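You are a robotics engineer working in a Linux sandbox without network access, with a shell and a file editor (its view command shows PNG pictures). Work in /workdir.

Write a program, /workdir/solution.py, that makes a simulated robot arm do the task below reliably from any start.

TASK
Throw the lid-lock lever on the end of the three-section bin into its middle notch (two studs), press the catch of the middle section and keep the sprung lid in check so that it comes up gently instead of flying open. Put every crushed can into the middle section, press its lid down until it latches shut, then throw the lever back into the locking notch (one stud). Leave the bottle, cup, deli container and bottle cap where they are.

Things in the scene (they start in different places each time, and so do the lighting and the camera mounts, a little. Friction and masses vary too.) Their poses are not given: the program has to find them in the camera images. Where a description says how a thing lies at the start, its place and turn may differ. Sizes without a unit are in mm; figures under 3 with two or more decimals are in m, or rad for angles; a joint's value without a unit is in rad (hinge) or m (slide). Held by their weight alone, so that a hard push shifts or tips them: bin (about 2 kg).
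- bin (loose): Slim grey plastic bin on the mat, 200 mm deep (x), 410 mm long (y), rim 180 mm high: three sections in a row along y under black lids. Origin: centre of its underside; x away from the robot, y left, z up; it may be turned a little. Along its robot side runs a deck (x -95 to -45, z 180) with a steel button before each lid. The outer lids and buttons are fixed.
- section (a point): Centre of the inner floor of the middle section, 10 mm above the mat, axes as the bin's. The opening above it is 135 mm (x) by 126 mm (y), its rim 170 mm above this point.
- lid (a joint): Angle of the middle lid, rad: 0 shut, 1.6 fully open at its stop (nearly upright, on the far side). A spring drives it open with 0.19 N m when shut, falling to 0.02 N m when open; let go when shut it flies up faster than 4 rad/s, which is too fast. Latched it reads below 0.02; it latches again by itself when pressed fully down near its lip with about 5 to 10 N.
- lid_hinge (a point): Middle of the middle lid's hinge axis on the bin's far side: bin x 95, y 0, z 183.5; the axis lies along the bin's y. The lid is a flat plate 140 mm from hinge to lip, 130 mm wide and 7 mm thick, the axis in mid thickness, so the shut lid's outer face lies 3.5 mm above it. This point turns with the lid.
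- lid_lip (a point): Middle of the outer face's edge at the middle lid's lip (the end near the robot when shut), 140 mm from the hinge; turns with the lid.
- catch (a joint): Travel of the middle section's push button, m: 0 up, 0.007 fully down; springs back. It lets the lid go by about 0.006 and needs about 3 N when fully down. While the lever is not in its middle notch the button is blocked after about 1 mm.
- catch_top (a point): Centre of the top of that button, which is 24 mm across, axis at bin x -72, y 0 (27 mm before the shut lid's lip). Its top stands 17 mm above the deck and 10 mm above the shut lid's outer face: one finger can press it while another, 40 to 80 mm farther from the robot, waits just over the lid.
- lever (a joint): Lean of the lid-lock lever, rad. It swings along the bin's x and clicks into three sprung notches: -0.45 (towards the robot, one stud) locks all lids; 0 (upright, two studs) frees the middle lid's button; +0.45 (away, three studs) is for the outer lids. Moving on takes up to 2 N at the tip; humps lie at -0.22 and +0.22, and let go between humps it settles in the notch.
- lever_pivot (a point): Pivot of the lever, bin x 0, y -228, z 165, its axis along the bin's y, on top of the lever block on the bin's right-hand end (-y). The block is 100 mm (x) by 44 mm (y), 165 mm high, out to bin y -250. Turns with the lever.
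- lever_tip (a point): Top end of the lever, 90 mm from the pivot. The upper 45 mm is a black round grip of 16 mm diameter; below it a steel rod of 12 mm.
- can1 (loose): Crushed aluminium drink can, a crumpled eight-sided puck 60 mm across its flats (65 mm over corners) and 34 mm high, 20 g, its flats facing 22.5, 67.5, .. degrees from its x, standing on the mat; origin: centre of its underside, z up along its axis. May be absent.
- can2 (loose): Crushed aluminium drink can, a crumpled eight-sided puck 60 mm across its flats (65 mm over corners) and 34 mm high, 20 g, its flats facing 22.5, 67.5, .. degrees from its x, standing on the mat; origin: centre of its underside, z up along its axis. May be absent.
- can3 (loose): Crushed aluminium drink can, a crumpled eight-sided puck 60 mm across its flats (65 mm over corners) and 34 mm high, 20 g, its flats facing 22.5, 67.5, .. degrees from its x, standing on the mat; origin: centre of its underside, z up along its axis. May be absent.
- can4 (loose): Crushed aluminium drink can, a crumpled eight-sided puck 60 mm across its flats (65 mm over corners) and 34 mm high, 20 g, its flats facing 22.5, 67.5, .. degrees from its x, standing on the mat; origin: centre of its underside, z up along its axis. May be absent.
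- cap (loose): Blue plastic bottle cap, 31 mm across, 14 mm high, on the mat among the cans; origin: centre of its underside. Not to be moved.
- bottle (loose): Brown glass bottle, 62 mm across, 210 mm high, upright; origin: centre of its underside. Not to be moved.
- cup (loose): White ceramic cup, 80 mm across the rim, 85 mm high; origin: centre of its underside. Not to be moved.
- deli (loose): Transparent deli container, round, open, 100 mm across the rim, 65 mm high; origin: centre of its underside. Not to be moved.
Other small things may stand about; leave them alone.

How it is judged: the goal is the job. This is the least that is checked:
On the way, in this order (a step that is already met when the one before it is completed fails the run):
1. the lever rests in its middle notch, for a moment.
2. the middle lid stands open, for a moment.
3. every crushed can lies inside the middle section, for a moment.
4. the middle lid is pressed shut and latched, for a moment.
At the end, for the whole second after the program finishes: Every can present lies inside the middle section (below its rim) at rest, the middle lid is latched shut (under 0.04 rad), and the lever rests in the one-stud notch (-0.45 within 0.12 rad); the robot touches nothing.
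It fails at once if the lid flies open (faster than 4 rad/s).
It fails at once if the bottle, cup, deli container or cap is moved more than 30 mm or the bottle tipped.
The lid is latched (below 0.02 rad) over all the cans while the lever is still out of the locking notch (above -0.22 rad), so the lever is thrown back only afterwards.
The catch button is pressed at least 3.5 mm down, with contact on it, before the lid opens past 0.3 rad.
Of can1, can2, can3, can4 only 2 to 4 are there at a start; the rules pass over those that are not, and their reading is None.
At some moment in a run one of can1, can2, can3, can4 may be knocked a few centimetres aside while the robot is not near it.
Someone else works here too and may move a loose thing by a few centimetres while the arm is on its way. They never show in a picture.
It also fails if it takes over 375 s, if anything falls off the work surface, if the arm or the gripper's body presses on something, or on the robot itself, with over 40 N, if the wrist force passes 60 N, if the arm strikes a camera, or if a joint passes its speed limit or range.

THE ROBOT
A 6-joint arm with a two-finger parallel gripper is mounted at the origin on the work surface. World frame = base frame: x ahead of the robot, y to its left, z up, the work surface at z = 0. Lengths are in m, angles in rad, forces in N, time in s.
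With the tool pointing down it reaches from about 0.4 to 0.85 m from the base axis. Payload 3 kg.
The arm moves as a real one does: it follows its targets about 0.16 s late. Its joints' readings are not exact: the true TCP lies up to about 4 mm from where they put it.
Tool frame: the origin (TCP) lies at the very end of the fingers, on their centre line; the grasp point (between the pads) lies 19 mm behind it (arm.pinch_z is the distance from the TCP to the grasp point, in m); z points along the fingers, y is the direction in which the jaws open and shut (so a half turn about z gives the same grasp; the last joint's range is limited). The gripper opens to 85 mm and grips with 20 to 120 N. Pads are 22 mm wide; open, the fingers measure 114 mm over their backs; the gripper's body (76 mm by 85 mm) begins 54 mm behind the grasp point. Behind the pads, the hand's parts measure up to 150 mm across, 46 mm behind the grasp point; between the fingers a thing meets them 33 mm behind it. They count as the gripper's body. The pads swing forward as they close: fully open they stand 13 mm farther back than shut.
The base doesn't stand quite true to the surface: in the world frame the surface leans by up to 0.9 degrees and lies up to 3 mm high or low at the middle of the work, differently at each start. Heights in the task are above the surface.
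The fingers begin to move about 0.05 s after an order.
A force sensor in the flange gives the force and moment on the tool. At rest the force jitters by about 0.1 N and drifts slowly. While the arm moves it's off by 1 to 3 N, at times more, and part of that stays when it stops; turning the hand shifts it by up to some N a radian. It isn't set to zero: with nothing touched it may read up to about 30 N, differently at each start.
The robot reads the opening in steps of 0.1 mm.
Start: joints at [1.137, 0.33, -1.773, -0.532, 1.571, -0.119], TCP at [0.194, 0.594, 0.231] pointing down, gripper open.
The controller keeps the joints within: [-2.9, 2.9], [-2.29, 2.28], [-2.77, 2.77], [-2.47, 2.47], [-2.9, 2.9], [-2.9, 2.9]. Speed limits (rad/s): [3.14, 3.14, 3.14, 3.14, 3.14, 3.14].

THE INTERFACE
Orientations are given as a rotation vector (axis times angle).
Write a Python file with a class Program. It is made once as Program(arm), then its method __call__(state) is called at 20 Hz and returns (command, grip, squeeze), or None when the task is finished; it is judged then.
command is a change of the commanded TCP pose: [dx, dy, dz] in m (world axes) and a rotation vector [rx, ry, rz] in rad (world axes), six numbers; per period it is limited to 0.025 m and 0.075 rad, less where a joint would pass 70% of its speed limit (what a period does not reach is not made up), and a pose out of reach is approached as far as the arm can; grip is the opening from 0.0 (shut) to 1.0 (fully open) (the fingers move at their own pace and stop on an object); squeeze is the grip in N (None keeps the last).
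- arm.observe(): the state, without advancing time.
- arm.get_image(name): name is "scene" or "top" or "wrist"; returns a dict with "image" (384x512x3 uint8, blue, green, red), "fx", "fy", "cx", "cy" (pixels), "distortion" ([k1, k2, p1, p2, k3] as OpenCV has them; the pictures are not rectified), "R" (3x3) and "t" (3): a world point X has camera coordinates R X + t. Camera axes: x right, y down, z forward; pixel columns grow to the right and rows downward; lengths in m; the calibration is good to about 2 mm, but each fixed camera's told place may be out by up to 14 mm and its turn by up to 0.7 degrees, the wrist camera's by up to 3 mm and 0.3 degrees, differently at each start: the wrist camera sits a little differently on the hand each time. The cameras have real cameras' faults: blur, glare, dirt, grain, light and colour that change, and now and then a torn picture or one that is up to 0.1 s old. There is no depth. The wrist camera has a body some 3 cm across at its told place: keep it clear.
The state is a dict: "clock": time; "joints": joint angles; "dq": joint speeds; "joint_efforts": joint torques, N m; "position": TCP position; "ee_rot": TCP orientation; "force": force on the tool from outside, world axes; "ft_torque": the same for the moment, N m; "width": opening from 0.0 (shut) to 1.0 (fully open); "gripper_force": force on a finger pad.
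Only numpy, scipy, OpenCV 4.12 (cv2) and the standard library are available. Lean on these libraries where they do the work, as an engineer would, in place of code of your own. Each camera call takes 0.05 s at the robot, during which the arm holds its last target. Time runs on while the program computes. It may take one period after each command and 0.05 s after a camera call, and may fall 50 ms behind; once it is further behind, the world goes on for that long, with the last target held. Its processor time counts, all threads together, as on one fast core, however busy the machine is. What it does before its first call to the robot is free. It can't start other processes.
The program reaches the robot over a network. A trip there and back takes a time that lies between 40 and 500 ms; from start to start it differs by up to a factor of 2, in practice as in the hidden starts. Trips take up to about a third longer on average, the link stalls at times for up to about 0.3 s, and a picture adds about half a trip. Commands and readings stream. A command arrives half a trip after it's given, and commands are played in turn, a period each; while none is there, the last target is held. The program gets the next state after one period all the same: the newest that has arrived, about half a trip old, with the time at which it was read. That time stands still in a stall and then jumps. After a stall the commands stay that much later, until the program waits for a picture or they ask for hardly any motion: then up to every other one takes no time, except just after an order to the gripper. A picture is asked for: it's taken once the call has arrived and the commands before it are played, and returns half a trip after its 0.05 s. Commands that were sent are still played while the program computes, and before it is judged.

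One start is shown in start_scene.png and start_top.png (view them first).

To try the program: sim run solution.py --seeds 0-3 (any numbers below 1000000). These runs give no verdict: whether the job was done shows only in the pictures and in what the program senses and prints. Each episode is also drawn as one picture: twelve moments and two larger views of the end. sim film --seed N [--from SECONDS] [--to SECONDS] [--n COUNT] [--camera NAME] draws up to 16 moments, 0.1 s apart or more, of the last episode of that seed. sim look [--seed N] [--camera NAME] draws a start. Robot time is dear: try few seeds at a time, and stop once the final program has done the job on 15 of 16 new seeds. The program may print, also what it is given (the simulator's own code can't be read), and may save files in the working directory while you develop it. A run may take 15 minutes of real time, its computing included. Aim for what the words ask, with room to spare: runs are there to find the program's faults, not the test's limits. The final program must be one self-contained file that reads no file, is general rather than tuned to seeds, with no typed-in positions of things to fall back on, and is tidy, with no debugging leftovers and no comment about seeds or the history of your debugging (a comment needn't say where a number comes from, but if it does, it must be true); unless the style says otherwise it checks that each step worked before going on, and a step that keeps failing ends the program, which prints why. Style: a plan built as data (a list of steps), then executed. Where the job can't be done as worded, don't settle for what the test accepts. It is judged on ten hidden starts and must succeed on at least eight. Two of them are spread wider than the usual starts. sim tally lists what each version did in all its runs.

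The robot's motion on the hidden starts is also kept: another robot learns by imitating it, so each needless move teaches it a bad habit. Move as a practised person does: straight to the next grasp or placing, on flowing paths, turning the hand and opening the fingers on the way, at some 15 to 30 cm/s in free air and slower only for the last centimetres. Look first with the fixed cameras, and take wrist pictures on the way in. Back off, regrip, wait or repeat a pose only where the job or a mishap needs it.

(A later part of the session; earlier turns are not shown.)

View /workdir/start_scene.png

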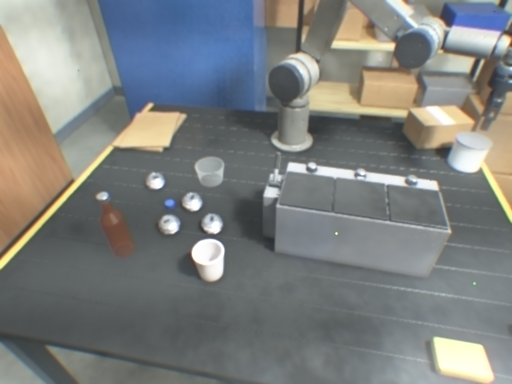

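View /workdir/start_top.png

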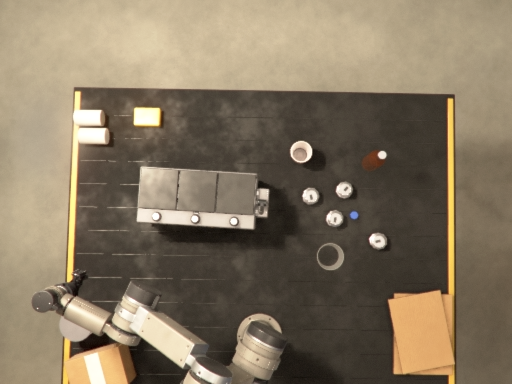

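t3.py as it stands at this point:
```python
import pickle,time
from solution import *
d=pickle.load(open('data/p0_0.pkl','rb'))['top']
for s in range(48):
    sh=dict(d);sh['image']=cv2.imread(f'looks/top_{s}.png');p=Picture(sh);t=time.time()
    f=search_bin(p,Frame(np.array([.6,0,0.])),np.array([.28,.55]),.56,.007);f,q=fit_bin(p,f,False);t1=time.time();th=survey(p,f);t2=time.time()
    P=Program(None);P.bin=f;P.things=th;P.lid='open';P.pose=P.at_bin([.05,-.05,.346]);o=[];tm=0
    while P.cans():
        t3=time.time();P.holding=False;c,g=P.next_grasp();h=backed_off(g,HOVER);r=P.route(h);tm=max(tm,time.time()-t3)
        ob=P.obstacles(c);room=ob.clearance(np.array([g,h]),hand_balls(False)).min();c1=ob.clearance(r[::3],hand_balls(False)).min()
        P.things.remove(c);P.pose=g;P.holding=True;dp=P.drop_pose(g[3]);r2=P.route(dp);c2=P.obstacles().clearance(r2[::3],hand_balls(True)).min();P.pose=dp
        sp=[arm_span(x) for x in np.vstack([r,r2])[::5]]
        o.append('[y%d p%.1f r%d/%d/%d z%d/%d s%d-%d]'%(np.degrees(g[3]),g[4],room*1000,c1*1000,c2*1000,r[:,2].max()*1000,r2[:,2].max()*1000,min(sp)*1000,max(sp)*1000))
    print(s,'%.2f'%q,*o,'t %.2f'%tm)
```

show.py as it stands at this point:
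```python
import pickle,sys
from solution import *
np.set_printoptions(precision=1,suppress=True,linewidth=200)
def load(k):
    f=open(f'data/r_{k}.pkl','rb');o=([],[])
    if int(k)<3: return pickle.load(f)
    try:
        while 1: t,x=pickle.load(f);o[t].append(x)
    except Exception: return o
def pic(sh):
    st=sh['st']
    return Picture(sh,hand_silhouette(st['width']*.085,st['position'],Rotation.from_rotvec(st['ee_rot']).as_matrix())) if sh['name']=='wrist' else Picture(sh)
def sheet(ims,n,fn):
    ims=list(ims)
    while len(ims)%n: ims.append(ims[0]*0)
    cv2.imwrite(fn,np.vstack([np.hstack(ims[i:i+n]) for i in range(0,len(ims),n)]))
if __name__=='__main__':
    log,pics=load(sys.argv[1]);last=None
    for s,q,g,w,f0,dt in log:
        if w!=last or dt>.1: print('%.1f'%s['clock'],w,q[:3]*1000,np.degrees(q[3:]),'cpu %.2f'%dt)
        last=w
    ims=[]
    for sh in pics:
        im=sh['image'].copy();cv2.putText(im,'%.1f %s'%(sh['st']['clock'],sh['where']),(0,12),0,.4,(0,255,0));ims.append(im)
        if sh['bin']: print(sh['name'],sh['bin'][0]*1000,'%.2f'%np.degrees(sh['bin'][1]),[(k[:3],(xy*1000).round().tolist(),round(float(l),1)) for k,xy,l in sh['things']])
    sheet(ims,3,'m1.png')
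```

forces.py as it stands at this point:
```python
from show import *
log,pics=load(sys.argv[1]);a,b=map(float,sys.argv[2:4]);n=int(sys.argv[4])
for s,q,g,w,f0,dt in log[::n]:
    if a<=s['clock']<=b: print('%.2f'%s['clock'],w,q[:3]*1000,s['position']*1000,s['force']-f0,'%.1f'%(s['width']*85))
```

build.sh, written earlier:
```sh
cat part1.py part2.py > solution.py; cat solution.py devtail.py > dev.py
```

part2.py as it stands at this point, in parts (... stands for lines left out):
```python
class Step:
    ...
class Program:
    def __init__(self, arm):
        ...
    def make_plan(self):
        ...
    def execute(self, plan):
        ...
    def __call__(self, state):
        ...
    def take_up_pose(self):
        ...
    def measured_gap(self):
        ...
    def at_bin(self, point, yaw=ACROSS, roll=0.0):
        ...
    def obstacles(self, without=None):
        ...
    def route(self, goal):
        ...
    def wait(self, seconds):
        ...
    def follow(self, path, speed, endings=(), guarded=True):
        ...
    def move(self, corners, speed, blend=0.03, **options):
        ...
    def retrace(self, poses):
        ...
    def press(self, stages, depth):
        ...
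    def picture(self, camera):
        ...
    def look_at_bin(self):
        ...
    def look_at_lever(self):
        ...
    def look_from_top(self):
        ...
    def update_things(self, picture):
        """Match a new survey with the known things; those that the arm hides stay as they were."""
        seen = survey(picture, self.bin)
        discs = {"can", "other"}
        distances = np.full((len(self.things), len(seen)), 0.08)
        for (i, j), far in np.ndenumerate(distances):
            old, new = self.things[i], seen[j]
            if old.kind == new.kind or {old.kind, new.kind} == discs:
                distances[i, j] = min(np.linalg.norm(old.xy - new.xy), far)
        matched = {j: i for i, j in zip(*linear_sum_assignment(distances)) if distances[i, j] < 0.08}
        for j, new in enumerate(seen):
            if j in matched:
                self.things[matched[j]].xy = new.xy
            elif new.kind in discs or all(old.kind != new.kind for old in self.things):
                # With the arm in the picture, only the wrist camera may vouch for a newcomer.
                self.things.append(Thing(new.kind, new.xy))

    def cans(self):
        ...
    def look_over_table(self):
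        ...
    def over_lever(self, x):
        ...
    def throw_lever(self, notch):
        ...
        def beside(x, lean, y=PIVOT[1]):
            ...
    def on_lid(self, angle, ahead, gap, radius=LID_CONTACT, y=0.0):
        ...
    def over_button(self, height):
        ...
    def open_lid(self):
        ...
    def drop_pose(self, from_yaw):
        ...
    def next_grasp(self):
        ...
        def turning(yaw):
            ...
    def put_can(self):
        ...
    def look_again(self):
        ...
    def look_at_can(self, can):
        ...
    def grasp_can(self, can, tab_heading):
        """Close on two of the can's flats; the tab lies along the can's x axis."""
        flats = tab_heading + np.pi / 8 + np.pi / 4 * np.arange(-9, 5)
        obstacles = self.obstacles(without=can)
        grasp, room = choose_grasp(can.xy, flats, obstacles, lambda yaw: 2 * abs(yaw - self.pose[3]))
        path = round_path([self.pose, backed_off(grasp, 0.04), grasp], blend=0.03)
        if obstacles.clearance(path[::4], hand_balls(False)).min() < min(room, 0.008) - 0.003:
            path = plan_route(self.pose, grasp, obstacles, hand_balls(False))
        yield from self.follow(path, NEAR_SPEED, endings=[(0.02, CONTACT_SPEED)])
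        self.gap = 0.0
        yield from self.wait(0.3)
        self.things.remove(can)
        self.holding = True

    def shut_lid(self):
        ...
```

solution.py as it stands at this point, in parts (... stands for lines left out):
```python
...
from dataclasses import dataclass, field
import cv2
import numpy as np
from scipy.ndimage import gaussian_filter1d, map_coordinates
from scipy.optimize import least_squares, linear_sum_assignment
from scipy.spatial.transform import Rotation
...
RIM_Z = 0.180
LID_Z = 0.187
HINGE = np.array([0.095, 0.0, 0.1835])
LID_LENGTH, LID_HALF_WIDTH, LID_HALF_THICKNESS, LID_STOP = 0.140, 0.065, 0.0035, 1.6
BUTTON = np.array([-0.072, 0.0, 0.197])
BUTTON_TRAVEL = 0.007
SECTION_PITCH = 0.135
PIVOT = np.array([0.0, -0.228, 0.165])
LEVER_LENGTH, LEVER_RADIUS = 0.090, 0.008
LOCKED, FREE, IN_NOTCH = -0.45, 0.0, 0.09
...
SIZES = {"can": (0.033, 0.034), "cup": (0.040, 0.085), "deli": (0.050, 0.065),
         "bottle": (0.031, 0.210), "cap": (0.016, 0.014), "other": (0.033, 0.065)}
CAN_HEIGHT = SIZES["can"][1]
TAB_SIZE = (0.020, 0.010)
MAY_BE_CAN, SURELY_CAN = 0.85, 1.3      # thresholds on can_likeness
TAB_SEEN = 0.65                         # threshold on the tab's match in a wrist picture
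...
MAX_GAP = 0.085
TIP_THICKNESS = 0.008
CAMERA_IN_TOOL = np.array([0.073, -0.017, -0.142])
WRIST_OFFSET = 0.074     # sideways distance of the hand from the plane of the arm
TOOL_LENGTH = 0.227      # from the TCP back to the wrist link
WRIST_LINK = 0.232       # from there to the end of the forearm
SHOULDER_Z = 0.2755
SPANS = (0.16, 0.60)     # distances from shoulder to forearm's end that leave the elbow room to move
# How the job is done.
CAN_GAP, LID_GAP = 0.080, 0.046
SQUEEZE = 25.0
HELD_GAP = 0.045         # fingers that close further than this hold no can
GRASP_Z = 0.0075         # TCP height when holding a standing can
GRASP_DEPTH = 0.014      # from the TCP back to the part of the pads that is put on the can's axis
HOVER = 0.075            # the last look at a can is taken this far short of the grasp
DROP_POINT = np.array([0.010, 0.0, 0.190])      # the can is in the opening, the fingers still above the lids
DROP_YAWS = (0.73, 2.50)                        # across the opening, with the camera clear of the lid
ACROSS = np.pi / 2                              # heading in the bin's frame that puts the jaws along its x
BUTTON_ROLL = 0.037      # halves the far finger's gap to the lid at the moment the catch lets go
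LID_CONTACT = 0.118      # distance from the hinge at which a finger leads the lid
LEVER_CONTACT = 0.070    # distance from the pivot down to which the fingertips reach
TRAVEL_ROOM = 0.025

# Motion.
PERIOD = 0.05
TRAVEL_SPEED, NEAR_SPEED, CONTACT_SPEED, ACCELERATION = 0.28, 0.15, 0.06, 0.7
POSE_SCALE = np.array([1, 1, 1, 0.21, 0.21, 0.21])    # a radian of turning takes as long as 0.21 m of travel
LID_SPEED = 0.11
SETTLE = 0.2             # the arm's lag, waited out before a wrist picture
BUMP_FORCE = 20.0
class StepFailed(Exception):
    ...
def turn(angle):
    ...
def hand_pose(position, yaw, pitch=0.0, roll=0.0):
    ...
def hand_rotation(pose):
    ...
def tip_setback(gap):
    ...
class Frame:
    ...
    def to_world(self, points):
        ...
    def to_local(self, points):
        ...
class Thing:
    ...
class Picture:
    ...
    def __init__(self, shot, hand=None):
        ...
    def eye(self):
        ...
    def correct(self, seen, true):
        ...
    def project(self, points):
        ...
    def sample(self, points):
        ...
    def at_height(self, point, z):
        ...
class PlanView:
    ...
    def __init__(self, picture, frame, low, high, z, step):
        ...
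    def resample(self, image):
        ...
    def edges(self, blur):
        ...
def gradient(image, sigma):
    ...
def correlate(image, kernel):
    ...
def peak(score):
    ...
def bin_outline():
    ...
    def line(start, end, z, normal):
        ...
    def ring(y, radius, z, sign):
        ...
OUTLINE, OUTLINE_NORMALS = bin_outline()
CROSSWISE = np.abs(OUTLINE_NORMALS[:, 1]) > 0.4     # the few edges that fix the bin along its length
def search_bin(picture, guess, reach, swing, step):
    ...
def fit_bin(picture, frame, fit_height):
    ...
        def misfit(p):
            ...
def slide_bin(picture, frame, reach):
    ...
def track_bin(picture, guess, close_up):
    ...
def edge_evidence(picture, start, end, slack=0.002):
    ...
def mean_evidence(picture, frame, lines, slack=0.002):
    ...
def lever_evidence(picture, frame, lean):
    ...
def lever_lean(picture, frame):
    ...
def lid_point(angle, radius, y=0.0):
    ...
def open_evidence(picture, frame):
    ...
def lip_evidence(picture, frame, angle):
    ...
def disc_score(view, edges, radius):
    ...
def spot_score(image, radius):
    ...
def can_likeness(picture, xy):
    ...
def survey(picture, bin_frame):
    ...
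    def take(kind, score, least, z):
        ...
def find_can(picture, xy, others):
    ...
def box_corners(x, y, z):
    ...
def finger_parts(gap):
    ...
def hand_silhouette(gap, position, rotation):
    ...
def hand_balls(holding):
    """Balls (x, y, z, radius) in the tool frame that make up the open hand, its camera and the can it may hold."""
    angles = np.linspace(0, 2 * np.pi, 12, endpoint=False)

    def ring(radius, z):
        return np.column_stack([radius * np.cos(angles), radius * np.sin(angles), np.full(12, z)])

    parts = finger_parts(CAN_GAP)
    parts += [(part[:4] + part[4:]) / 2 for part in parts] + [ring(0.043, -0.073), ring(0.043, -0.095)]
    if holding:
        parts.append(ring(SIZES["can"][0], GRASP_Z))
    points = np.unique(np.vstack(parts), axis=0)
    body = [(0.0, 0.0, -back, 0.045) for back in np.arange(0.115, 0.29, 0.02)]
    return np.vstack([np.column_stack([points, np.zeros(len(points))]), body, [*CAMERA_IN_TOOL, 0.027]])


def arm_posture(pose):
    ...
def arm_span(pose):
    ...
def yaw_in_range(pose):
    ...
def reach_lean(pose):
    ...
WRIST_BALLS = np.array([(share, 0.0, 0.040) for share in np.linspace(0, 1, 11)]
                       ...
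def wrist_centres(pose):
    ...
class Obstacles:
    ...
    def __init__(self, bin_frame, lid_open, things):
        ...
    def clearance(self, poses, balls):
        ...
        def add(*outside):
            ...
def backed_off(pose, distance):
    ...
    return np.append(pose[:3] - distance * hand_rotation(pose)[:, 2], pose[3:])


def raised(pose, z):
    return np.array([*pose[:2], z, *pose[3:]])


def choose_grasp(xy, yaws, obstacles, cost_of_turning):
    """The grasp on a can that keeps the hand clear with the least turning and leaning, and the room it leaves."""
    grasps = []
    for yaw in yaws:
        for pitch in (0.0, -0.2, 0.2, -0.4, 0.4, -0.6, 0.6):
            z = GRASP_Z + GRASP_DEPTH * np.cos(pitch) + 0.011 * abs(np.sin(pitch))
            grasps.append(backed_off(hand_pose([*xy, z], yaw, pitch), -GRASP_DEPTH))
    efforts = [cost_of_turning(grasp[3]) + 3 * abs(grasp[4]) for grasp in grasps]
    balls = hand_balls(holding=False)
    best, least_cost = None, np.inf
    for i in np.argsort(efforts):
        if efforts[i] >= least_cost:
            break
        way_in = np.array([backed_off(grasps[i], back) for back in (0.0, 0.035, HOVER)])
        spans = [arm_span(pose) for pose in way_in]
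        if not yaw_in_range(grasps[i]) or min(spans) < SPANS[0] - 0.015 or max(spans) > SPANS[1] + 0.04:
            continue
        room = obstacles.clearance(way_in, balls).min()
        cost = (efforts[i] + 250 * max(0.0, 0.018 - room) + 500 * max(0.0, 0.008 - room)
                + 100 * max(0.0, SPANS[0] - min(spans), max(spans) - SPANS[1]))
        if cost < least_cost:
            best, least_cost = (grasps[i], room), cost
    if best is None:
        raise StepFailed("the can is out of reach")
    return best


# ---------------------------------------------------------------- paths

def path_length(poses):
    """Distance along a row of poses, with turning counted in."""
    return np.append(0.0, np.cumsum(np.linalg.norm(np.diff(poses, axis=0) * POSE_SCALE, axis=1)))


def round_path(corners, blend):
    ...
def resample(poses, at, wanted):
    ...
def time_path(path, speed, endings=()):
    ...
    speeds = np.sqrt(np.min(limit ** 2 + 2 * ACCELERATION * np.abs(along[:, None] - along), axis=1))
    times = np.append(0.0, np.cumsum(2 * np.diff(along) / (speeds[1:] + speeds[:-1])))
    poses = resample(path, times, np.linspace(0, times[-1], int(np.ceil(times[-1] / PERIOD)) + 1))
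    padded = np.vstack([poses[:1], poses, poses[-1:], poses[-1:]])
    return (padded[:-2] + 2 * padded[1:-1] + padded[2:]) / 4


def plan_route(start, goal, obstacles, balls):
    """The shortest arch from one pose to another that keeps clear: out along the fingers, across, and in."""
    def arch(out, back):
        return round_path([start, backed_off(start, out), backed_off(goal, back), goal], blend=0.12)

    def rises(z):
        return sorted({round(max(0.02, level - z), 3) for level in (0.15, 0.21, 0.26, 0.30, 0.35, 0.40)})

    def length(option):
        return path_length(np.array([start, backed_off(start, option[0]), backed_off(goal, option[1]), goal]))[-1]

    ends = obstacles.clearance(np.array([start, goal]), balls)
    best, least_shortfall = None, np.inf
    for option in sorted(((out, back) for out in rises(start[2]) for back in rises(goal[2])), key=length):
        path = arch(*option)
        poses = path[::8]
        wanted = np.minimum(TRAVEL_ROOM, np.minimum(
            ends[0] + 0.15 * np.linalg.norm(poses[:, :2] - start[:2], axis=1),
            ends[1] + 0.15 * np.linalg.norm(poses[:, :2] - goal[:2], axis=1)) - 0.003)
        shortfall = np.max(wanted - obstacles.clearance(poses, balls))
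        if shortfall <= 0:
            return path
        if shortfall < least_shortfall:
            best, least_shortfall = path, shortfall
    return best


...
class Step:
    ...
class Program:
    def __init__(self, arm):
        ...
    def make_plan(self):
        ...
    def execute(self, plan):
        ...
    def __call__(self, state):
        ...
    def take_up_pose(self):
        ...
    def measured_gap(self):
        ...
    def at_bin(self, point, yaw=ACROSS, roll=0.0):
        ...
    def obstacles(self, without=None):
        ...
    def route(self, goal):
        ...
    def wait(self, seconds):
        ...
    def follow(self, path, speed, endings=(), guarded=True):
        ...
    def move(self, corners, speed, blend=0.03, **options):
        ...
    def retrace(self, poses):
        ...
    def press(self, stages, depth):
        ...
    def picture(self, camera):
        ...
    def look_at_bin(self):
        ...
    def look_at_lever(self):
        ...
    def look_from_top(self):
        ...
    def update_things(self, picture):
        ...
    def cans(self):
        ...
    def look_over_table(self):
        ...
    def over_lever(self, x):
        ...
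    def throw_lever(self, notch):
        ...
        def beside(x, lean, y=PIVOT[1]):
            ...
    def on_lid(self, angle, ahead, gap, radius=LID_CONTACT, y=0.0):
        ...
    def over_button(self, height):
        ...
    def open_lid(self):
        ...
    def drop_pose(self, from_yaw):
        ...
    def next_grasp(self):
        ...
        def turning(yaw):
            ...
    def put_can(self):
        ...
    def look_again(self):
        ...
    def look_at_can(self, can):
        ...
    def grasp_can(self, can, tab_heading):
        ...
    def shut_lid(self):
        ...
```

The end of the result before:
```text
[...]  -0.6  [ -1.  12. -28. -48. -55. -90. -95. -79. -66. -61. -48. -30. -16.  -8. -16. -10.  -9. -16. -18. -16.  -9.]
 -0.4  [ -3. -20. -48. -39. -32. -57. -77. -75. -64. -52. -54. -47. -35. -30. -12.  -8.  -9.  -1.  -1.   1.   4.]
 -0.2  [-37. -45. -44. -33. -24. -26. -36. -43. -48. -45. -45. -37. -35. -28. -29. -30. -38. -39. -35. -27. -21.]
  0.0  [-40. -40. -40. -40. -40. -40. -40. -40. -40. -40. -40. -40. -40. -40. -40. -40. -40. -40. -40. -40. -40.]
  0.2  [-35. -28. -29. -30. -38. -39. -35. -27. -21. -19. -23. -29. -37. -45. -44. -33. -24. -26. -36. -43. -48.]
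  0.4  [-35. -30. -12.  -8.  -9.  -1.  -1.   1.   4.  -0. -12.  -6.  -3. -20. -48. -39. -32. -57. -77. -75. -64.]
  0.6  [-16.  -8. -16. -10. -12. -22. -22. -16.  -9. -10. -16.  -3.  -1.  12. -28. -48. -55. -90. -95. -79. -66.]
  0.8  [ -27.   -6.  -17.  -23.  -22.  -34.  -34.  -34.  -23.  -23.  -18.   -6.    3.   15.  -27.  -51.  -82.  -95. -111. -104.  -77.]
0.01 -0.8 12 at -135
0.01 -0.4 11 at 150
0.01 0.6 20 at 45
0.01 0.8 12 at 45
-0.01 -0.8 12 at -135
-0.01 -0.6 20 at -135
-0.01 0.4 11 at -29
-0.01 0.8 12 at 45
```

```bash
cd /workdir; python3 - <<'E'
s=open('part1.py').read()
def rep(a,b):
    global s
    assert a in s,a
    s=s.replace(a,b)
a=s.index("def choose_grasp");b=s.index("# ---------------------------------------------------------------- paths")
s=s[:a]+'''def grasp_pose(xy, yaw, pitch, roll=0.0, shift=0.0):
    """A grasp on the can at xy, shifted along the pads, with the lowest corner of the pads clear of the mat."""
    z = GRASP_Z + GRASP_DEPTH * np.cos(pitch) + 0.011 * abs(np.sin(pitch)) + 0.025 * abs(roll)
    return backed_off(hand_pose([*xy, z] + shift * turn(yaw)[:, 0], yaw, pitch, roll), -GRASP_DEPTH)


def choose_grasp(xy, yaws, obstacles, cost_of_yaw):
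    """The grasp on a can that keeps the arm clear with the least turning and leaning, and the room it leaves."""
    balls = hand_balls(holding=False)

    def effort(option):
        return cost_of_yaw(option[0]) + np.abs(option[1:]) @ [3, 8, 100]

    def judge(option):
        way_in = np.array([backed_off(grasp_pose(xy, *option), back) for back in (0.0, 0.035, HOVER)])
        spans = [arm_span(pose) for pose in way_in]
        strain = max(0.0, SPANS[0] - min(spans), (max(spans) - SPANS[1]) / 3)
        if strain > 0.015 or not yaw_in_range(way_in[0]):
            return OUT_OF_REACH, 0.0
        room = obstacles.clearance(way_in, balls).min()
        return effort(option) + 200 * strain + 250 * max(0.0, 0.018 - room) + 500 * max(0.0, 0.008 - room), room

    options = [(yaw, pitch, 0.0, 0.0) for yaw in yaws for pitch in (0.0, -0.2, 0.2, -0.4, 0.4, -0.6, 0.6)]
    ranked = []
    for option in sorted(options, key=effort):
        if ranked and effort(option) > min(ranked)[0]:
            break
        ranked.append((*judge(option), option))
    cost, room, option = min(ranked)
    if cost >= OUT_OF_REACH:
        raise StepFailed("the can is out of reach")
    if room < TIGHT:
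        for _, _, start in sorted(ranked)[:3]:
            fit = minimize(lambda option: judge(option)[0], start, method="Nelder-Mead",
                           bounds=[(None, None), (-0.7, 0.7), (-0.15, 0.15), (-0.006, 0.006)],
                           options={"maxfev": 70, "initial_simplex": start + np.eye(5, 4) * [0.15, 0.1, 0.08, 0.004]})
            ranked.append((*judge(fit.x), tuple(fit.x)))
        _, room, option = min(ranked)
    return grasp_pose(xy, *option), room


'''+s[b:]
rep("linear_sum_assignment","linear_sum_assignment, minimize")
rep("TRAVEL_ROOM = 0.025","TRAVEL_ROOM, TIGHT = 0.025, 0.012               # clearance kept on the way, and too little at a grasp\nOUT_OF_REACH = 1e3       # cost of a grasp that the arm cannot take up")
rep('''    if holding:
        parts.append(ring(SIZES["can"][0], GRASP_Z))
''','')
rep('''    return np.vstack([np.column_stack([points''','''    if holding:
        body.append((0.0, 0.0, -0.012, 0.037))
    return np.vstack([np.column_stack([points''')
a=s.index("def plan_route");b=s.index("    ends = obstacles.clearance")
s=s[:a]+'''def plan_route(start, goal, obstacles, balls):
    """The shortest arch from one pose to another that keeps clear: up, across and down."""
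    def levels(z):
        return sorted({max(z + 0.02, level) for level in (0.15, 0.21, 0.26, 0.29, 0.32, 0.36, 0.40)})

    arches = [np.array([start, raised(start, up), raised(goal, down), goal])
              for up in levels(start[2]) for down in levels(goal[2])]
'''+s[b:]
rep('''    for option in sorted(((out, back) for out in rises(start[2]) for back in rises(goal[2])), key=length):
        path = arch(*option)
''','''    for corners in sorted(arches, key=lambda corners: path_length(corners)[-1]):
        path = round_path(corners, blend=0.12)
''')
rep("[0.010, 0.0, 0.190]","[0.007, 0.0, 0.190]");rep("(0.73, 2.50)","(0.78, 2.50)")
open('part1.py','w').write(s)
s=open('part2.py').read()
rep("> 0.012:\n                break","> TIGHT:\n                break")
a=s.index('        """Close on two of');b=s.index("        path = round_path([self.pose, backed_off(grasp, 0.04)")
s=s[:a]+'''        """Close on the can, on two of its flats if there is room; the tab lies along the can's x axis."""
        flats = tab_heading + np.pi / 8 + np.pi / 4 * np.arange(-9, 5)

        def cost_of_yaw(yaw):
            return 2 * abs(yaw - self.pose[3]) + 4 * np.abs(flats - yaw).min()

        obstacles = self.obstacles(without=can)
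        grasp, room = choose_grasp(can.xy, [*flats, self.pose[3]], obstacles, cost_of_yaw)
'''+s[b:]
open('part2.py','w').write(s)
E
sh build.sh; python3 t3.py | awk 'NR%4==1 || $1==7 || $1==27 || $1==33'; sim run dev.py --seeds 7;  sim run dev.py --seeds 27; sim run dev.py --seeds 33; python3 checks.py 5 6 7
```

```text
0 0.73 [y80 p0.0 r30/33/18 z351/260 s237-532] [y49 p0.0 r29/17/17 z304/311 s433-497] [y49 p0.0 r89/17/17 z298/312 s401-466] [y94 p0.0 r24/17/17 z297/297 s330-457] t 0.11
4 0.76 [y22 p0.0 r23/27/17 z350/334 s380-477] [y37 p0.0 r59/17/17 z306/312 s375-422] [y37 p0.0 r41/17/18 z298/306 s225-407] [y37 p0.0 r42/17/17 z326/362 s377-494] t 0.10
7 0.81 [y51 p0.0 r29/33/18 z352/314 s314-430] [y8 p0.3 r4/11/4 z346/386 s313-598] t 0.62
8 0.82 [y41 p0.0 r32/33/17 z352/311 s266-481] [y41 p0.0 r32/17/17 z305/312 s378-444] [y-3 p0.0 r20/17/17 z308/314 s378-509] t 0.12
12 0.55 [y69 p0.0 r19/28/18 z350/371 s419-521] [y24 p0.0 r22/17/17 z308/313 s365-448] t 0.09
16 0.80 [y55 p0.0 r53/26/17 z351/313 s290-441] [y24 p-0.2 r22/17/18 z304/339 s288-463] t 0.12
20 0.86 [y62 p-0.4 r21/28/18 z350/369 s332-441] [y47 p0.0 r45/15/18 z305/329 s329-421] [y47 p0.0 r30/17/18 z282/312 s291-373] [y47 p0.0 r59/17/17 z307/313 s329-443] t 0.11
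24 0.84 [y69 p0.0 r19/33/17 z353/320 s327-440] [y39 p0.0 r16/17/16 z280/303 s224-340] [y39 p0.0 r18/17/18 z298/313 s306-371] [y39 p0.0 r30/17/17 z307/313 s323-475] t 0.12
27 0.94 [y116 p-0.6 r12/27/12 z351/375 s388-659] [y94 p0.0 r19/22/19 z268/260 s247-395] [y109 p0.0 r44/22/19 z305/312 s386-467] [y94 p0.0 r85/22/20 z300/313 s386-477] t 0.20
28 0.85 [y127 p0.0 r17/25/17 z350/362 s385-480] [y105 p0.0 r22/22/19 z290/312 s300-406] [y30 p0.0 r30/22/17 z284/313 s244-413] t 0.12
32 0.83 [y84 p0.0 r37/33/17 z352/312 s293-520] [y54 p0.0 r27/17/18 z302/337 s429-522] [y54 p0.0 r29/17/18 z304/340 s407-504] t 0.06
33 0.73 [y130 p-0.3 r18/29/18 z351/377 s353-626] [y93 p0.0 r62/22/19 z300/313 s352-432] t 0.39
36 0.77 [y43 p-0.4 r19/32/17 z353/310 s351-489] [y43 p0.0 r31/17/17 z300/313 s384-459] [y43 p0.0 r105/17/18 z302/337 s362-441] t 0.09
40 0.83 [y96 p0.0 r33/25/15 z350/306 s334-445] [y51 p0.0 r57/17/17 z299/313 s298-378] [y51 p0.0 r53/17/18 z302/314 s334-458] [y21 p0.0 r22/17/17 z302/309 s295-374] t 0.09
44 0.88 [y55 p-0.2 r18/29/16 z353/310 s332-450] [y55 p0.0 r18/16/18 z306/332 s328-516] [y55 p0.0 r63/17/18 z299/313 s328-440] [y55 p0.0 r65/17/18 z302/314 s328-506] t 0.11
seed 7: ran (17.11 s, 1.27 s of it while the program computed)
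  peaks (forces smoothed over 0.04 s; joint_speed as a share of its limit): {'wrist_N': 10.04, 'joint_speed': 0.26}
  printed:
    log 5
    Trying again to let the lid up gently: the wrist camera does not make out the bin
    Trying again to let the lid up gently: the wrist camera does not make out the bin
    Giving up: could not let the lid up gently: the wrist camera does not make out the bin
seed 7 drawn, picture: /workdir/pics/film_9_7.png
1 run
seed 27: ran (18.1 s, 1.48 s of it while the program computed)
  peaks (forces smoothed over 0.04 s; joint_speed as a share of its limit): {'wrist_N': 14.75, 'joint_speed': 0.23}; upsets: ['can1 was moved 32 mm at 6.5 s']
  printed:
    log 6
    Trying again to let the lid up gently: the wrist camera does not make out the bin
    Trying again to let the lid up gently: the wrist camera does not make out the bin
    Giving up: could not let the lid up gently: the wrist camera does not make out the bin
seed 27 drawn, picture: /workdir/pics/film_10_27.png
1 run
seed 33: ran (64.03 s, 1.89 s of it while the program computed)
  peaks (forces smoothed over 0.04 s; joint_speed as a share of its limit): {'wrist_N': 24.72, 'joint_speed': 0.33}; upsets: ['bin was moved 18 mm at 10.2 s', 'can2 knocked at 53.0 s']
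  printed:
    log 7
    Trying again to let the lid up gently: the lid stayed shut
    Trying again to put a can into the middle section: the hand bumped into something
    2 cans are in, the lid is latched and the lever is in its locking notch.
seed 33 drawn, picture: /workdir/pics/film_11_33.png
1 run
run 5 T 14.1
  4.5 look_at_lever q 0.66 0.66 d [-5.7  2.1  2.4] 0.28 z 2.5 lever -0.45 ev 0.66
  7.4 look_at_lever q 0.69 0.69 d [ 0.1 -0.5 -0.4] 0.08 z 2.1 lever 0.00 ev 0.78
  9.6 open_lid q 0.30 0.30 d [  0.8  -2.7 -10. ] -0.01 z -8.0 open 0.32 null 0.09
  10.1 open_lid q 0.31 0.43 d [ 1.4 -1.1 -6.8] 0.05 z -4.7 open 0.32 null 0.18
  10.7 open_lid q 0.31 0.43 d [ 1.3 -1.2 -7.3] 0.04 z -5.2 open 0.33 null 0.17
  12.1 open_lid q 0.31 0.31 d [ 0.8 -2.6 -9.9] 0.03 z -7.8 open 0.32 null 0.14
  12.7 open_lid q 0.31 0.43 d [ 1.4 -1.1 -6.7] 0.04 z -4.7 open 0.33 null 0.20
  13.2 open_lid q 0.31 0.38 d [ 1.1 -1.5 -7.9] 0.00 z -5.8 open 0.33 null 0.10
  14.5 open_lid q 0.26 0.34 d [ 0.9 -2.2 -9.1] 0.01 z -7.1 open 0.33 null 0.20
  15.0 open_lid q 0.34 0.47 d [ 1.4 -1.1 -6.7] 0.06 z -4.7 open 0.33 null 0.20
  15.6 open_lid q 0.31 0.41 d [ 1.2 -1.4 -7.8] 0.02 z -5.7 open 0.33 null 0.13
   throw_lever n 115 Fmax 13.2 travel -56.4;
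   widths []
run 6 T 14.8
  4.8 look_at_lever q 0.66 0.66 d [-8.5  9.2  2.4] 0.38 z 2.4 lever -0.45 ev 0.79
  7.8 look_at_lever q 0.80 0.80 d [ 0.3 -0.1 -0.6] 0.00 z 1.8 lever -0.02 ev 0.80
  10.1 open_lid q 0.32 0.32 d [ -0.7  -4.1 -14.1] -0.03 z -12.3 open 0.41 null 0.38
  10.7 open_lid q 0.31 0.31 d [ -0.5  -4.2 -13.8] 0.07 z -12.0 open 0.42 null 0.36
  11.3 open_lid q 0.31 0.31 d [ -0.5  -3.9 -13.5] 0.11 z -11.7 open 0.43 null 0.36
  12.7 open_lid q 0.32 0.32 d [ -0.4  -3.8 -14. ] 0.18 z -12.1 open 0.45 null 0.38
  13.3 open_lid q 0.31 0.31 d [ -0.5  -4.2 -13.8] 0.08 z -12.0 open 0.43 null 0.37
  13.9 open_lid q 0.33 0.33 d [ -0.4  -3.9 -13.2] 0.09 z -11.4 open 0.43 null 0.37
  15.4 open_lid q 0.25 0.33 d [ -0.7  -3.9 -14.4] 0.08 z -12.6 open 0.45 null 0.38
  16.0 open_lid q 0.34 0.34 d [ -0.5  -3.8 -13.1] 0.06 z -11.3 open 0.43 null 0.38
  16.6 open_lid q 0.31 0.38 d [ -0.5  -3.8 -13.6] 0.11 z -11.7 open 0.43 null 0.36
   throw_lever n 117 Fmax 15.2 travel -56.3;
   widths []
run 7 T 62.1
  4.4 look_at_lever q 0.87 0.87 d [ 2.4  1.2 -1.3] 0.53 z -1.3 lever -0.40 ev 0.76
  7.3 look_at_lever q 0.94 0.94 d [ 0.  -0.3  0.1] 0.15 z -1.2 lever 0.03 ev 0.79
  9.4 open_lid q 0.70 0.70 d [ 1.6 -0.3 -2.3] -0.20 z -3.5 open 0.34 null 0.56
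  18.9 open_lid q 0.28 0.81 d [18.1  3.   1.3] 0.22 z -2.3 open 0.12 null 0.13
  20.9 look_at_lever q 0.87 0.87 d [-1.6  0.3  0.7] -0.07 z -1.5 lever 0.03 ev 0.72
  23.0 open_lid q 0.71 0.71 d [ 1.7 -0.5 -2.5] -0.10 z -4.0 open 0.35 null 0.56
  29.3 open_lid q 0.75 0.75 d [ 0.3 -0.   2.1] 0.10 z -1.9 open 0.81 null 0.33
  29.8 top q 0.70 [-4.4 -0.6  0. ] -0.52
  33.0 can can top like 2.10 (array([-5. , -0.5]), 'tab 0.93 like 1.33')
  39.7 top q 0.80 [-4.2 -0.7  0. ] -0.53
  41.5 top q 0.73 [-4.1 -0.8  0. ] -0.46
  45.6 can can top like 3.18 (array([-5. , -0.5]), 'tab 0.92 like 1.98')
  51.4 top q 0.71 [-4.2 -0.9  0. ] -0.48
  59.1 shut_lid q 0.75 0.75 d [-0.6 -0.2 -2.2] -0.06 z -4.1 lip 0.85 0.19
  62.5 look_at_lever q 0.84 0.84 d [-1.2  0.6  2.7] -0.05 z -1.4 lever -0.42 ev 0.77
   open_lid/press n 141 Fmax 16.9 travel 6.4;   shut_lid/press n 35 Fmax 18.3 travel 12.8;   throw_lever n 171 Fmax 10.9 travel -49.9;   put_can n 368 Fmax 26.0 travel 153.7;
   widths ['59.4', '59.3']
```

```bash
cd /workdir; cat > t8.py <<'E'
from show import *
ims=[]
for k,i in ((5,3),(6,3),(7,3),(4,3)):
    log,pics=load(k);sh=pics[i];p=pic(sh);f=Frame(*sh['bin'])
    im=sh['image'].copy();im[p.clear==0,1]//=2;im=cv2.resize(im[:330,100:512],None,fx=2,fy=2,interpolation=cv2.INTER_CUBIC)
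    for u in (p.project(f.to_world(OUTLINE))-[100,0]+.5)*2: cv2.circle(im,(int(u[0]),int(u[1])),1,(0,0,255),-1)
    ims.append(im)
sheet(ims,2,'m2.png')
E
python3 t8.py; python3 show.py 7 | grep -v "^top"; python3 forces.py 7 34 40 2;sim film --seed 33 --from 34 --to 39 --n 9
```

View /workdir/m2.png

```text
0.0 look_over_table [193.3 594.1 230.7] [72.  0.  0.] cpu 0.70
0.7 throw_lever/move/follow [193.3 594.1 231. ] [72.  0.  0.] cpu 0.00
3.8 throw_lever/look_at_lever/look_at_bin/wait [460.8 -59.8 285. ] [85.4  0.   0. ] cpu 0.00
4.0 throw_lever/move/follow [460.8 -59.8 284.7] [85.4  0.   0. ] cpu 0.21
6.6 throw_lever/look_at_lever/look_at_bin/wait [497.4 -61.2 283.7] [86.  0.  0.] cpu 0.00
6.8 open_lid/move/follow [497.4 -60.9 283.6] [86.  0.  0.] cpu 0.17
8.8 open_lid/look_at_bin/wait [460.4 156.6 214. ] [86.1  0.   2.1] cpu 0.00
9.0 open_lid/move/follow [460.4 156.6 213.7] [86.1  0.   2.1] cpu 0.16
10.1 open_lid/press [461.9 156.4 190.6] [85.9  0.   2.1] cpu 0.00
15.2 open_lid/move/follow [462.  156.4 178.3] [85.9  0.   2.1] cpu 0.00
18.2 open_lid/look_at_bin/wait [553.1  99.8 342. ] [85.9  0.   0. ] cpu 0.00
18.4 open_lid/throw_lever/move/follow [553.1  99.8 342.3] [85.9  0.   0. ] cpu 0.17
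20.3 open_lid/throw_lever/look_at_lever/look_at_bin/wait [485.5 -56.6 282.7] [86.1  0.   0. ] cpu 0.00
20.5 open_lid/move/follow [485.5 -56.3 282.7] [86.1  0.   0. ] cpu 0.21
22.4 open_lid/look_at_bin/wait [478.5 159.6 213.7] [86.1  0.   2.1] cpu 0.00
22.6 open_lid/move/follow [478.5 159.6 213.3] [86.1  0.   2.1] cpu 0.03
23.6 open_lid/press [480.1 159.1 190.1] [86.   0.   2.1] cpu 0.00
25.6 open_lid/move/follow [480.1 159.1 184.5] [86.   0.   2.1] cpu 0.00
28.7 open_lid/look_at_bin/wait [571.3 102.5 341.5] [86.  0.  0.] cpu 0.00
28.9 put_can/follow [571.4 102.5 341.8] [86. -0.  0.] cpu 0.84
32.3 put_can/look_at_can/wait [ 698.7 -126.5   85.1] [134.7 -19.    8.6] cpu 0.00
32.5 put_can/grasp_can/follow [ 698.6 -126.4   85. ] [134.7 -19.    8.6] cpu 0.57
34.5 put_can/grasp_can/wait [ 668.6 -111.6   14.9] [113.  -21.3   7.6] cpu 0.00
34.8 put_can/follow [ 668.6 -111.6   15.3] [113.  -21.3   7.6] cpu 0.16
35.0 put_can/follow/retrace [ 668.6 -111.6   22.8] [113.  -21.3   7.6] cpu 0.00
35.4 put_can/follow/retrace/wait [ 668.6 -111.6   15.3] [113.  -21.3   7.6] cpu 0.00
36.4 put_can/look_again/follow [ 668.6 -111.6   15.6] [113.  -21.3   7.6] cpu 0.07
39.2 put_can/follow [532.2 155.4 308.4] [139.3   0.    0. ] cpu 0.28
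41.0 put_can/wait [532.2 155.4 188.1] [139.3   0.    0. ] cpu 0.03
41.6 put_can/follow [532.2 155.4 188.4] [139.3   0.    0. ] cpu 0.41
45.0 put_can/look_at_can/wait [ 456.8 -377.7   82.5] [94.3  0.   0. ] cpu 0.00
45.1 put_can/grasp_can/follow [ 456.8 -377.7   82.2] [94.3  0.   0. ] cpu 0.26
46.8 put_can/grasp_can/wait [ 451.8 -378.2    7.5] [92.5  0.   0. ] cpu 0.00
47.1 put_can/follow [ 451.8 -378.2    7.8] [92.5  0.   0. ] cpu 0.14
51.0 put_can/wait [532.2 155.4 188.1] [139.3   0.    0. ] cpu 0.03
51.5 shut_lid/move/follow [532.2 155.4 188.4] [139.3   0.    0. ] cpu 0.25
55.8 shut_lid/press [510.4 156.9 187.4] [86.  0.  0.] cpu 0.00
57.5 shut_lid/move/follow [510.4 156.9 175. ] [86.  0.  0.] cpu 0.00
58.5 shut_lid/look_at_bin/wait [561.6 123.3 208.9] [86.  0.  0.] cpu 0.00
58.7 throw_lever/move/follow [561.4 123.  208.9] [86.  0.  0.] cpu 0.02
61.9 throw_lever/look_at_lever/look_at_bin/wait [470.1 -56.  280.9] [86.  0.  0.] cpu 0.00
62.1  [470.1 -56.  280.9] [86.  0.  0.] cpu 0.17
wrist [502.9 152.6   0. ] -4.57 [('bot', [626.0, -400.0], 0.0), ('cap', [446.0, -456.0], 0.0), ('cup', [731.0, -212.0], 0.0), ('del', [277.0, -269.0], 0.0), ('can', [672.0, -120.0], 2.1), ('can', [446.0, -378.0], 3.2)]
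wrist [505.2 153.8  -1.3] -4.04 [('bot', [626.0, -400.0], 0.0), ('cap', [446.0, -456.0], 0.0), ('cup', [731.0, -212.0], 0.0), ('del', [277.0, -269.0], 0.0), ('can', [672.0, -120.0], 2.1), ('can', [446.0, -378.0], 3.2)]
wrist [505.3 153.5  -1.2] -3.89 [('bot', [626.0, -400.0], 0.0), ('cap', [446.0, -456.0], 0.0), ('cup', [731.0, -212.0], 0.0), ('del', [277.0, -269.0], 0.0), ('can', [672.0, -120.0], 2.1), ('can', [446.0, -378.0], 3.2)]
wrist [506.8 153.2  -3.5] -4.09 [('bot', [626.0, -400.0], 0.0), ('cap', [446.0, -456.0], 0.0), ('cup', [731.0, -212.0], 0.0), ('del', [277.0, -269.0], 0.0), ('can', [672.0, -120.0], 2.1), ('can', [446.0, -378.0], 3.2)]
wrist [525.  156.2  -2.3] -3.87 [('bot', [626.0, -400.0], 0.0), ('cap', [446.0, -456.0], 0.0), ('cup', [731.0, -212.0], 0.0), ('del', [277.0, -269.0], 0.0), ('can', [672.0, -120.0], 2.1), ('can', [446.0, -378.0], 3.2)]
wrist [523.3 156.5  -1.5] -3.94 [('bot', [626.0, -400.0], 0.0), ('cap', [446.0, -456.0], 0.0), ('cup', [731.0, -212.0], 0.0), ('del', [277.0, -269.0], 0.0), ('can', [672.0, -120.0], 2.1), ('can', [446.0, -378.0], 3.2)]
wrist [525.  155.9  -4. ] -4.05 [('bot', [626.0, -400.0], 0.0), ('cap', [446.0, -456.0], 0.0), ('cup', [731.0, -212.0], 0.0), ('del', [277.0, -269.0], 0.0), ('can', [672.0, -120.0], 2.1), ('can', [446.0, -378.0], 3.2)]
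wrist [525.3 155.9  -1.9] -3.95 [('bot', [637.0, -397.0], 0.0), ('cap', [457.0, -456.0], 0.0), ('cup', [741.0, -212.0], 0.0), ('del', [284.0, -272.0], 0.0), ('can', [679.0, -120.0], 2.1), ('can', [457.0, -381.0], 3.2)]
wrist [525.3 155.9  -1.9] -3.95 [('bot', [637.0, -397.0], 0.0), ('cap', [457.0, -456.0], 0.0), ('cup', [738.0, -208.0], 0.0), ('del', [284.0, -272.0], 0.0), ('can', [457.0, -378.0], 3.2)]
wrist [525.3 155.9  -1.9] -3.95 [('bot', [637.0, -397.0], 0.0), ('cap', [457.0, -456.0], 0.0), ('cup', [738.0, -208.0], 0.0), ('del', [284.0, -272.0], 0.0)]
wrist [524.6 155.7  -4.1] -4.01 [('bot', [637.0, -397.0], 0.0), ('cap', [457.0, -456.0], 0.0), ('cup', [738.0, -208.0], 0.0), ('del', [284.0, -272.0], 0.0)]
34.04 put_can/grasp_can/follow [ 674.6 -117.7   35.5] [ 690.5 -124.2   69.1] [-0.2 -0.6  0.2] 79.9
34.15 put_can/grasp_can/follow [ 672.6 -115.8   29. ] [ 686.2 -123.3   61. ] [-1.2 -0.  -0.2] 79.9
34.24 put_can/grasp_can/follow [ 671.  -114.2   23.5] [ 683.2 -122.6   55.2] [-0.1  0.4  0.2] 79.9
34.35 put_can/grasp_can/follow [ 669.5 -112.6   18.2] [ 679.1 -121.1   46.5] [ 0.1 -0.   0.2] 79.9
34.45 put_can/grasp_can/follow [ 668.7 -111.7   15.2] [ 675.7 -119.    38.4] [-0.7  0.2 -0.2] 79.9
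34.55 put_can/grasp_can/wait [ 668.6 -111.6   14.9] [ 673.8 -117.    33.1] [-0.6 -0.1 -0.6] 79.9
34.64 put_can/grasp_can/wait [ 668.6 -111.6   14.9] [ 672.9 -115.6   29.4] [-0.2  0.6 -0. ] 79.9
34.75 put_can/grasp_can/wait [ 668.6 -111.6   14.9] [ 671.  -114.3   23.5] [-0.6  0.5  0.7] 79.9
34.83 put_can/follow [ 668.6 -111.6   15.3] [ 669.7 -113.6   19.6] [-0.1  0.3  0.2] 79.9
34.95 put_can/follow [ 668.6 -111.6   18.9] [ 668.9 -113.1   16.7] [-0.4 -0.1 -0. ] 70.9
35.04 put_can/follow/retrace [ 668.6 -111.6   22.8] [ 669.  -113.1   16.3] [-10.5  -0.5  17.6] 59.5
35.15 put_can/follow/retrace [ 668.6 -111.6   20.3] [ 669.1 -113.1   16.3] [-13.   -0.3  21.7] 59.5
35.25 put_can/follow/retrace [ 668.6 -111.6   16.3] [ 669.1 -113.1   16.3] [-12.9  -0.2  21.7] 59.5
35.33 put_can/follow/retrace [ 668.6 -111.6   15.3] [ 669.1 -113.1   16.3] [-12.9  -0.3  21.8] 59.5
35.45 put_can/follow/retrace/wait [ 668.6 -111.6   15.3] [ 669.  -113.    16.6] [-0.7 -0.5  0.4] 59.4
35.54 put_can/follow/retrace/wait [ 668.6 -111.6   15.3] [ 668.1 -112.7   16.8] [-0.4 -0.4  0.2] 59.4
35.64 put_can/follow/retrace/wait [ 668.6 -111.6   15.3] [ 668.1 -112.7   16.8] [-0.3 -0.2 -0. ] 59.4
35.75 put_can/follow/retrace/wait [ 668.6 -111.6   15.3] [ 668.  -112.7   16.8] [-0.3 -0.2 -0.1] 59.4
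35.85 put_can/follow/retrace/wait [ 668.6 -111.6   15.3] [ 668.  -112.7   16.8] [-0.2 -0.2 -0.2] 59.4
35.94 put_can/follow/retrace/wait [ 668.6 -111.6   15.3] [ 668.4 -112.8   17. ] [-0.4 -0.6  0.1] 59.4
36.04 put_can/follow/retrace/wait [ 668.6 -111.6   15.3] [ 668.9 -113.    17.2] [-0.5 -0.2 -0.2] 59.4
36.15 put_can/follow/retrace/wait [ 668.6 -111.6   15.3] [ 669.1 -113.1   17.3] [-0.6 -0.1 -0.2] 59.4
36.24 put_can/follow/retrace/wait [ 668.6 -111.6   15.3] [ 669.2 -112.7   17.3] [ 0.4 -0.3  0.4] 59.4
36.34 put_can/follow/retrace/wait [ 668.6 -111.6   15.3] [ 668.8 -111.8   16.9] [-0.5 -0.1 -0.5] 59.4
36.44 put_can/look_again/follow [ 668.6 -111.6   16.8] [ 668.9 -111.4   16.9] [-0.2 -0.3 -0.1] 59.4
36.55 put_can/look_again/follow [ 668.6 -111.6   23.5] [ 668.9 -111.2   16.9] [-0.3 -0.6 -0.1] 59.4
36.65 put_can/look_again/follow [ 668.6 -111.6   37.3] [ 668.9 -111.2   16.5] [-7.4  1.5 10.1] 59.4
36.74 put_can/look_again/follow [ 668.6 -111.6   58.1] [ 668.9 -111.2   16.5] [-7.9  1.5 11.2] 59.4
36.85 put_can/look_again/follow [ 668.6 -111.6   84.6] [ 668.9 -111.2   16.5] [-8.   1.5 11.2] 59.4
36.94 put_can/look_again/follow [ 668.6 -111.6  112.4] [ 668.9 -111.2   16.4] [-8.   1.8 11.4] 59.4
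37.04 put_can/look_again/follow [ 668.6 -111.6  140.3] [ 667.1 -110.6   20.3] [ 0.3  0.4 -1.5] 59.4
37.15 put_can/look_again/follow [ 668.6 -111.5  168.1] [ 665.  -109.9   34.8] [-0.5  0.1 -0.6] 59.4
37.25 put_can/look_again/follow [ 667.9 -110.2  195.9] [ 665.7 -110.1   56.2] [-0.3  0.3 -0.4] 59.4
37.33 put_can/look_again/follow [ 665.7 -105.9  223.1] [ 666.1 -110.2   77.3] [-0.6  0.1 -0.7] 59.4
37.45 put_can/look_again/follow [661.6 -97.9 249.1] [ 666.8 -110.5  108.9] [ 0.  -0.6 -0.1] 59.4
37.55 put_can/look_again/follow [655.6 -86.1 272.5] [ 667.1 -110.6  136.5] [ 1.  -0.4 -0.7] 59.4
37.63 put_can/look_again/follow [647.7 -70.8 292.6] [ 667.2 -110.6  159.6] [-0.1 -0.2 -0. ] 59.4
37.75 put_can/look_again/follow [638.4 -52.4 309. ] [ 666.5 -108.   191.8] [ 0.7 -0.3  0.1] 59.4
37.84 put_can/look_again/follow [628.  -32.2 321.7] [ 664.7 -103.1  216.7] [ 0.9 -0.2 -1. ] 59.4
37.93 put_can/look_again/follow [617.1 -10.8 331.5] [661.3 -95.4 240.3] [ 0.1 -1.6  0.2] 59.4
38.02 put_can/look_again/follow [606.1  10.8 340.4] [656.7 -85.2 262.6] [ 0.2 -0.4  0.7] 59.4
38.13 put_can/look_again/follow [595.   32.5 349.3] [651.  -69.8 288.8] [-0.3  0.2  1.5] 59.4
38.25 put_can/look_again/follow [584.   54.1 358.2] [637.7 -47.9 306.4] [-0.7  0.2 -0.4] 59.4
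38.35 put_can/look_again/follow [572.9  75.9 366.5] [627.5 -27.7 319.1] [-0.8  0.1 -0.9] 59.4
38.43 put_can/look_again/follow [561.5  98.1 371.7] [618.6 -10.1 327.9] [0.7 0.6 0.1] 59.4
38.55 put_can/look_again/follow [551.3 118.1 371.8] [605.8  15.  338.8] [-0.4 -0.2  0.6] 59.4
38.64 put_can/look_again/follow [543.5 133.4 366.1] [595.6  34.8 347.1] [-0.7 -0.  -0.6] 59.4
38.75 put_can/look_again/follow [537.9 144.4 355.1] [583.6  58.3 356.6] [-1.6 -0.  -0.8] 59.4
38.84 put_can/look_again/follow [534.2 151.6 338.8] [573.3  78.3 363.5] [-0.8 -1.  -0.3] 59.4
38.93 put_can/look_again/follow [532.6 154.7 322.4] [563.2  98.1 367.8] [-1.4  0.2 -0. ] 59.4
39.04 put_can/look_again/follow [532.3 155.3 312.1] [552.4 119.1 367.7] [-0.9  0.1 -0.2] 59.4
39.15 put_can/look_again/follow [532.3 155.4 308.4] [544.  135.3 361.3] [-0.9  0.8  0.2] 59.4
39.24 put_can/follow [532.2 155.4 308.4] [538.8 145.2 351. ] [-0.2  0.4 -0.2] 59.4
39.97 put_can/follow [532.2 155.4 310.6] [532.3 155.9 309.1] [-0.2  0.6 -0.1] 59.4
picture: /workdir/pics/part_7_33.png
```

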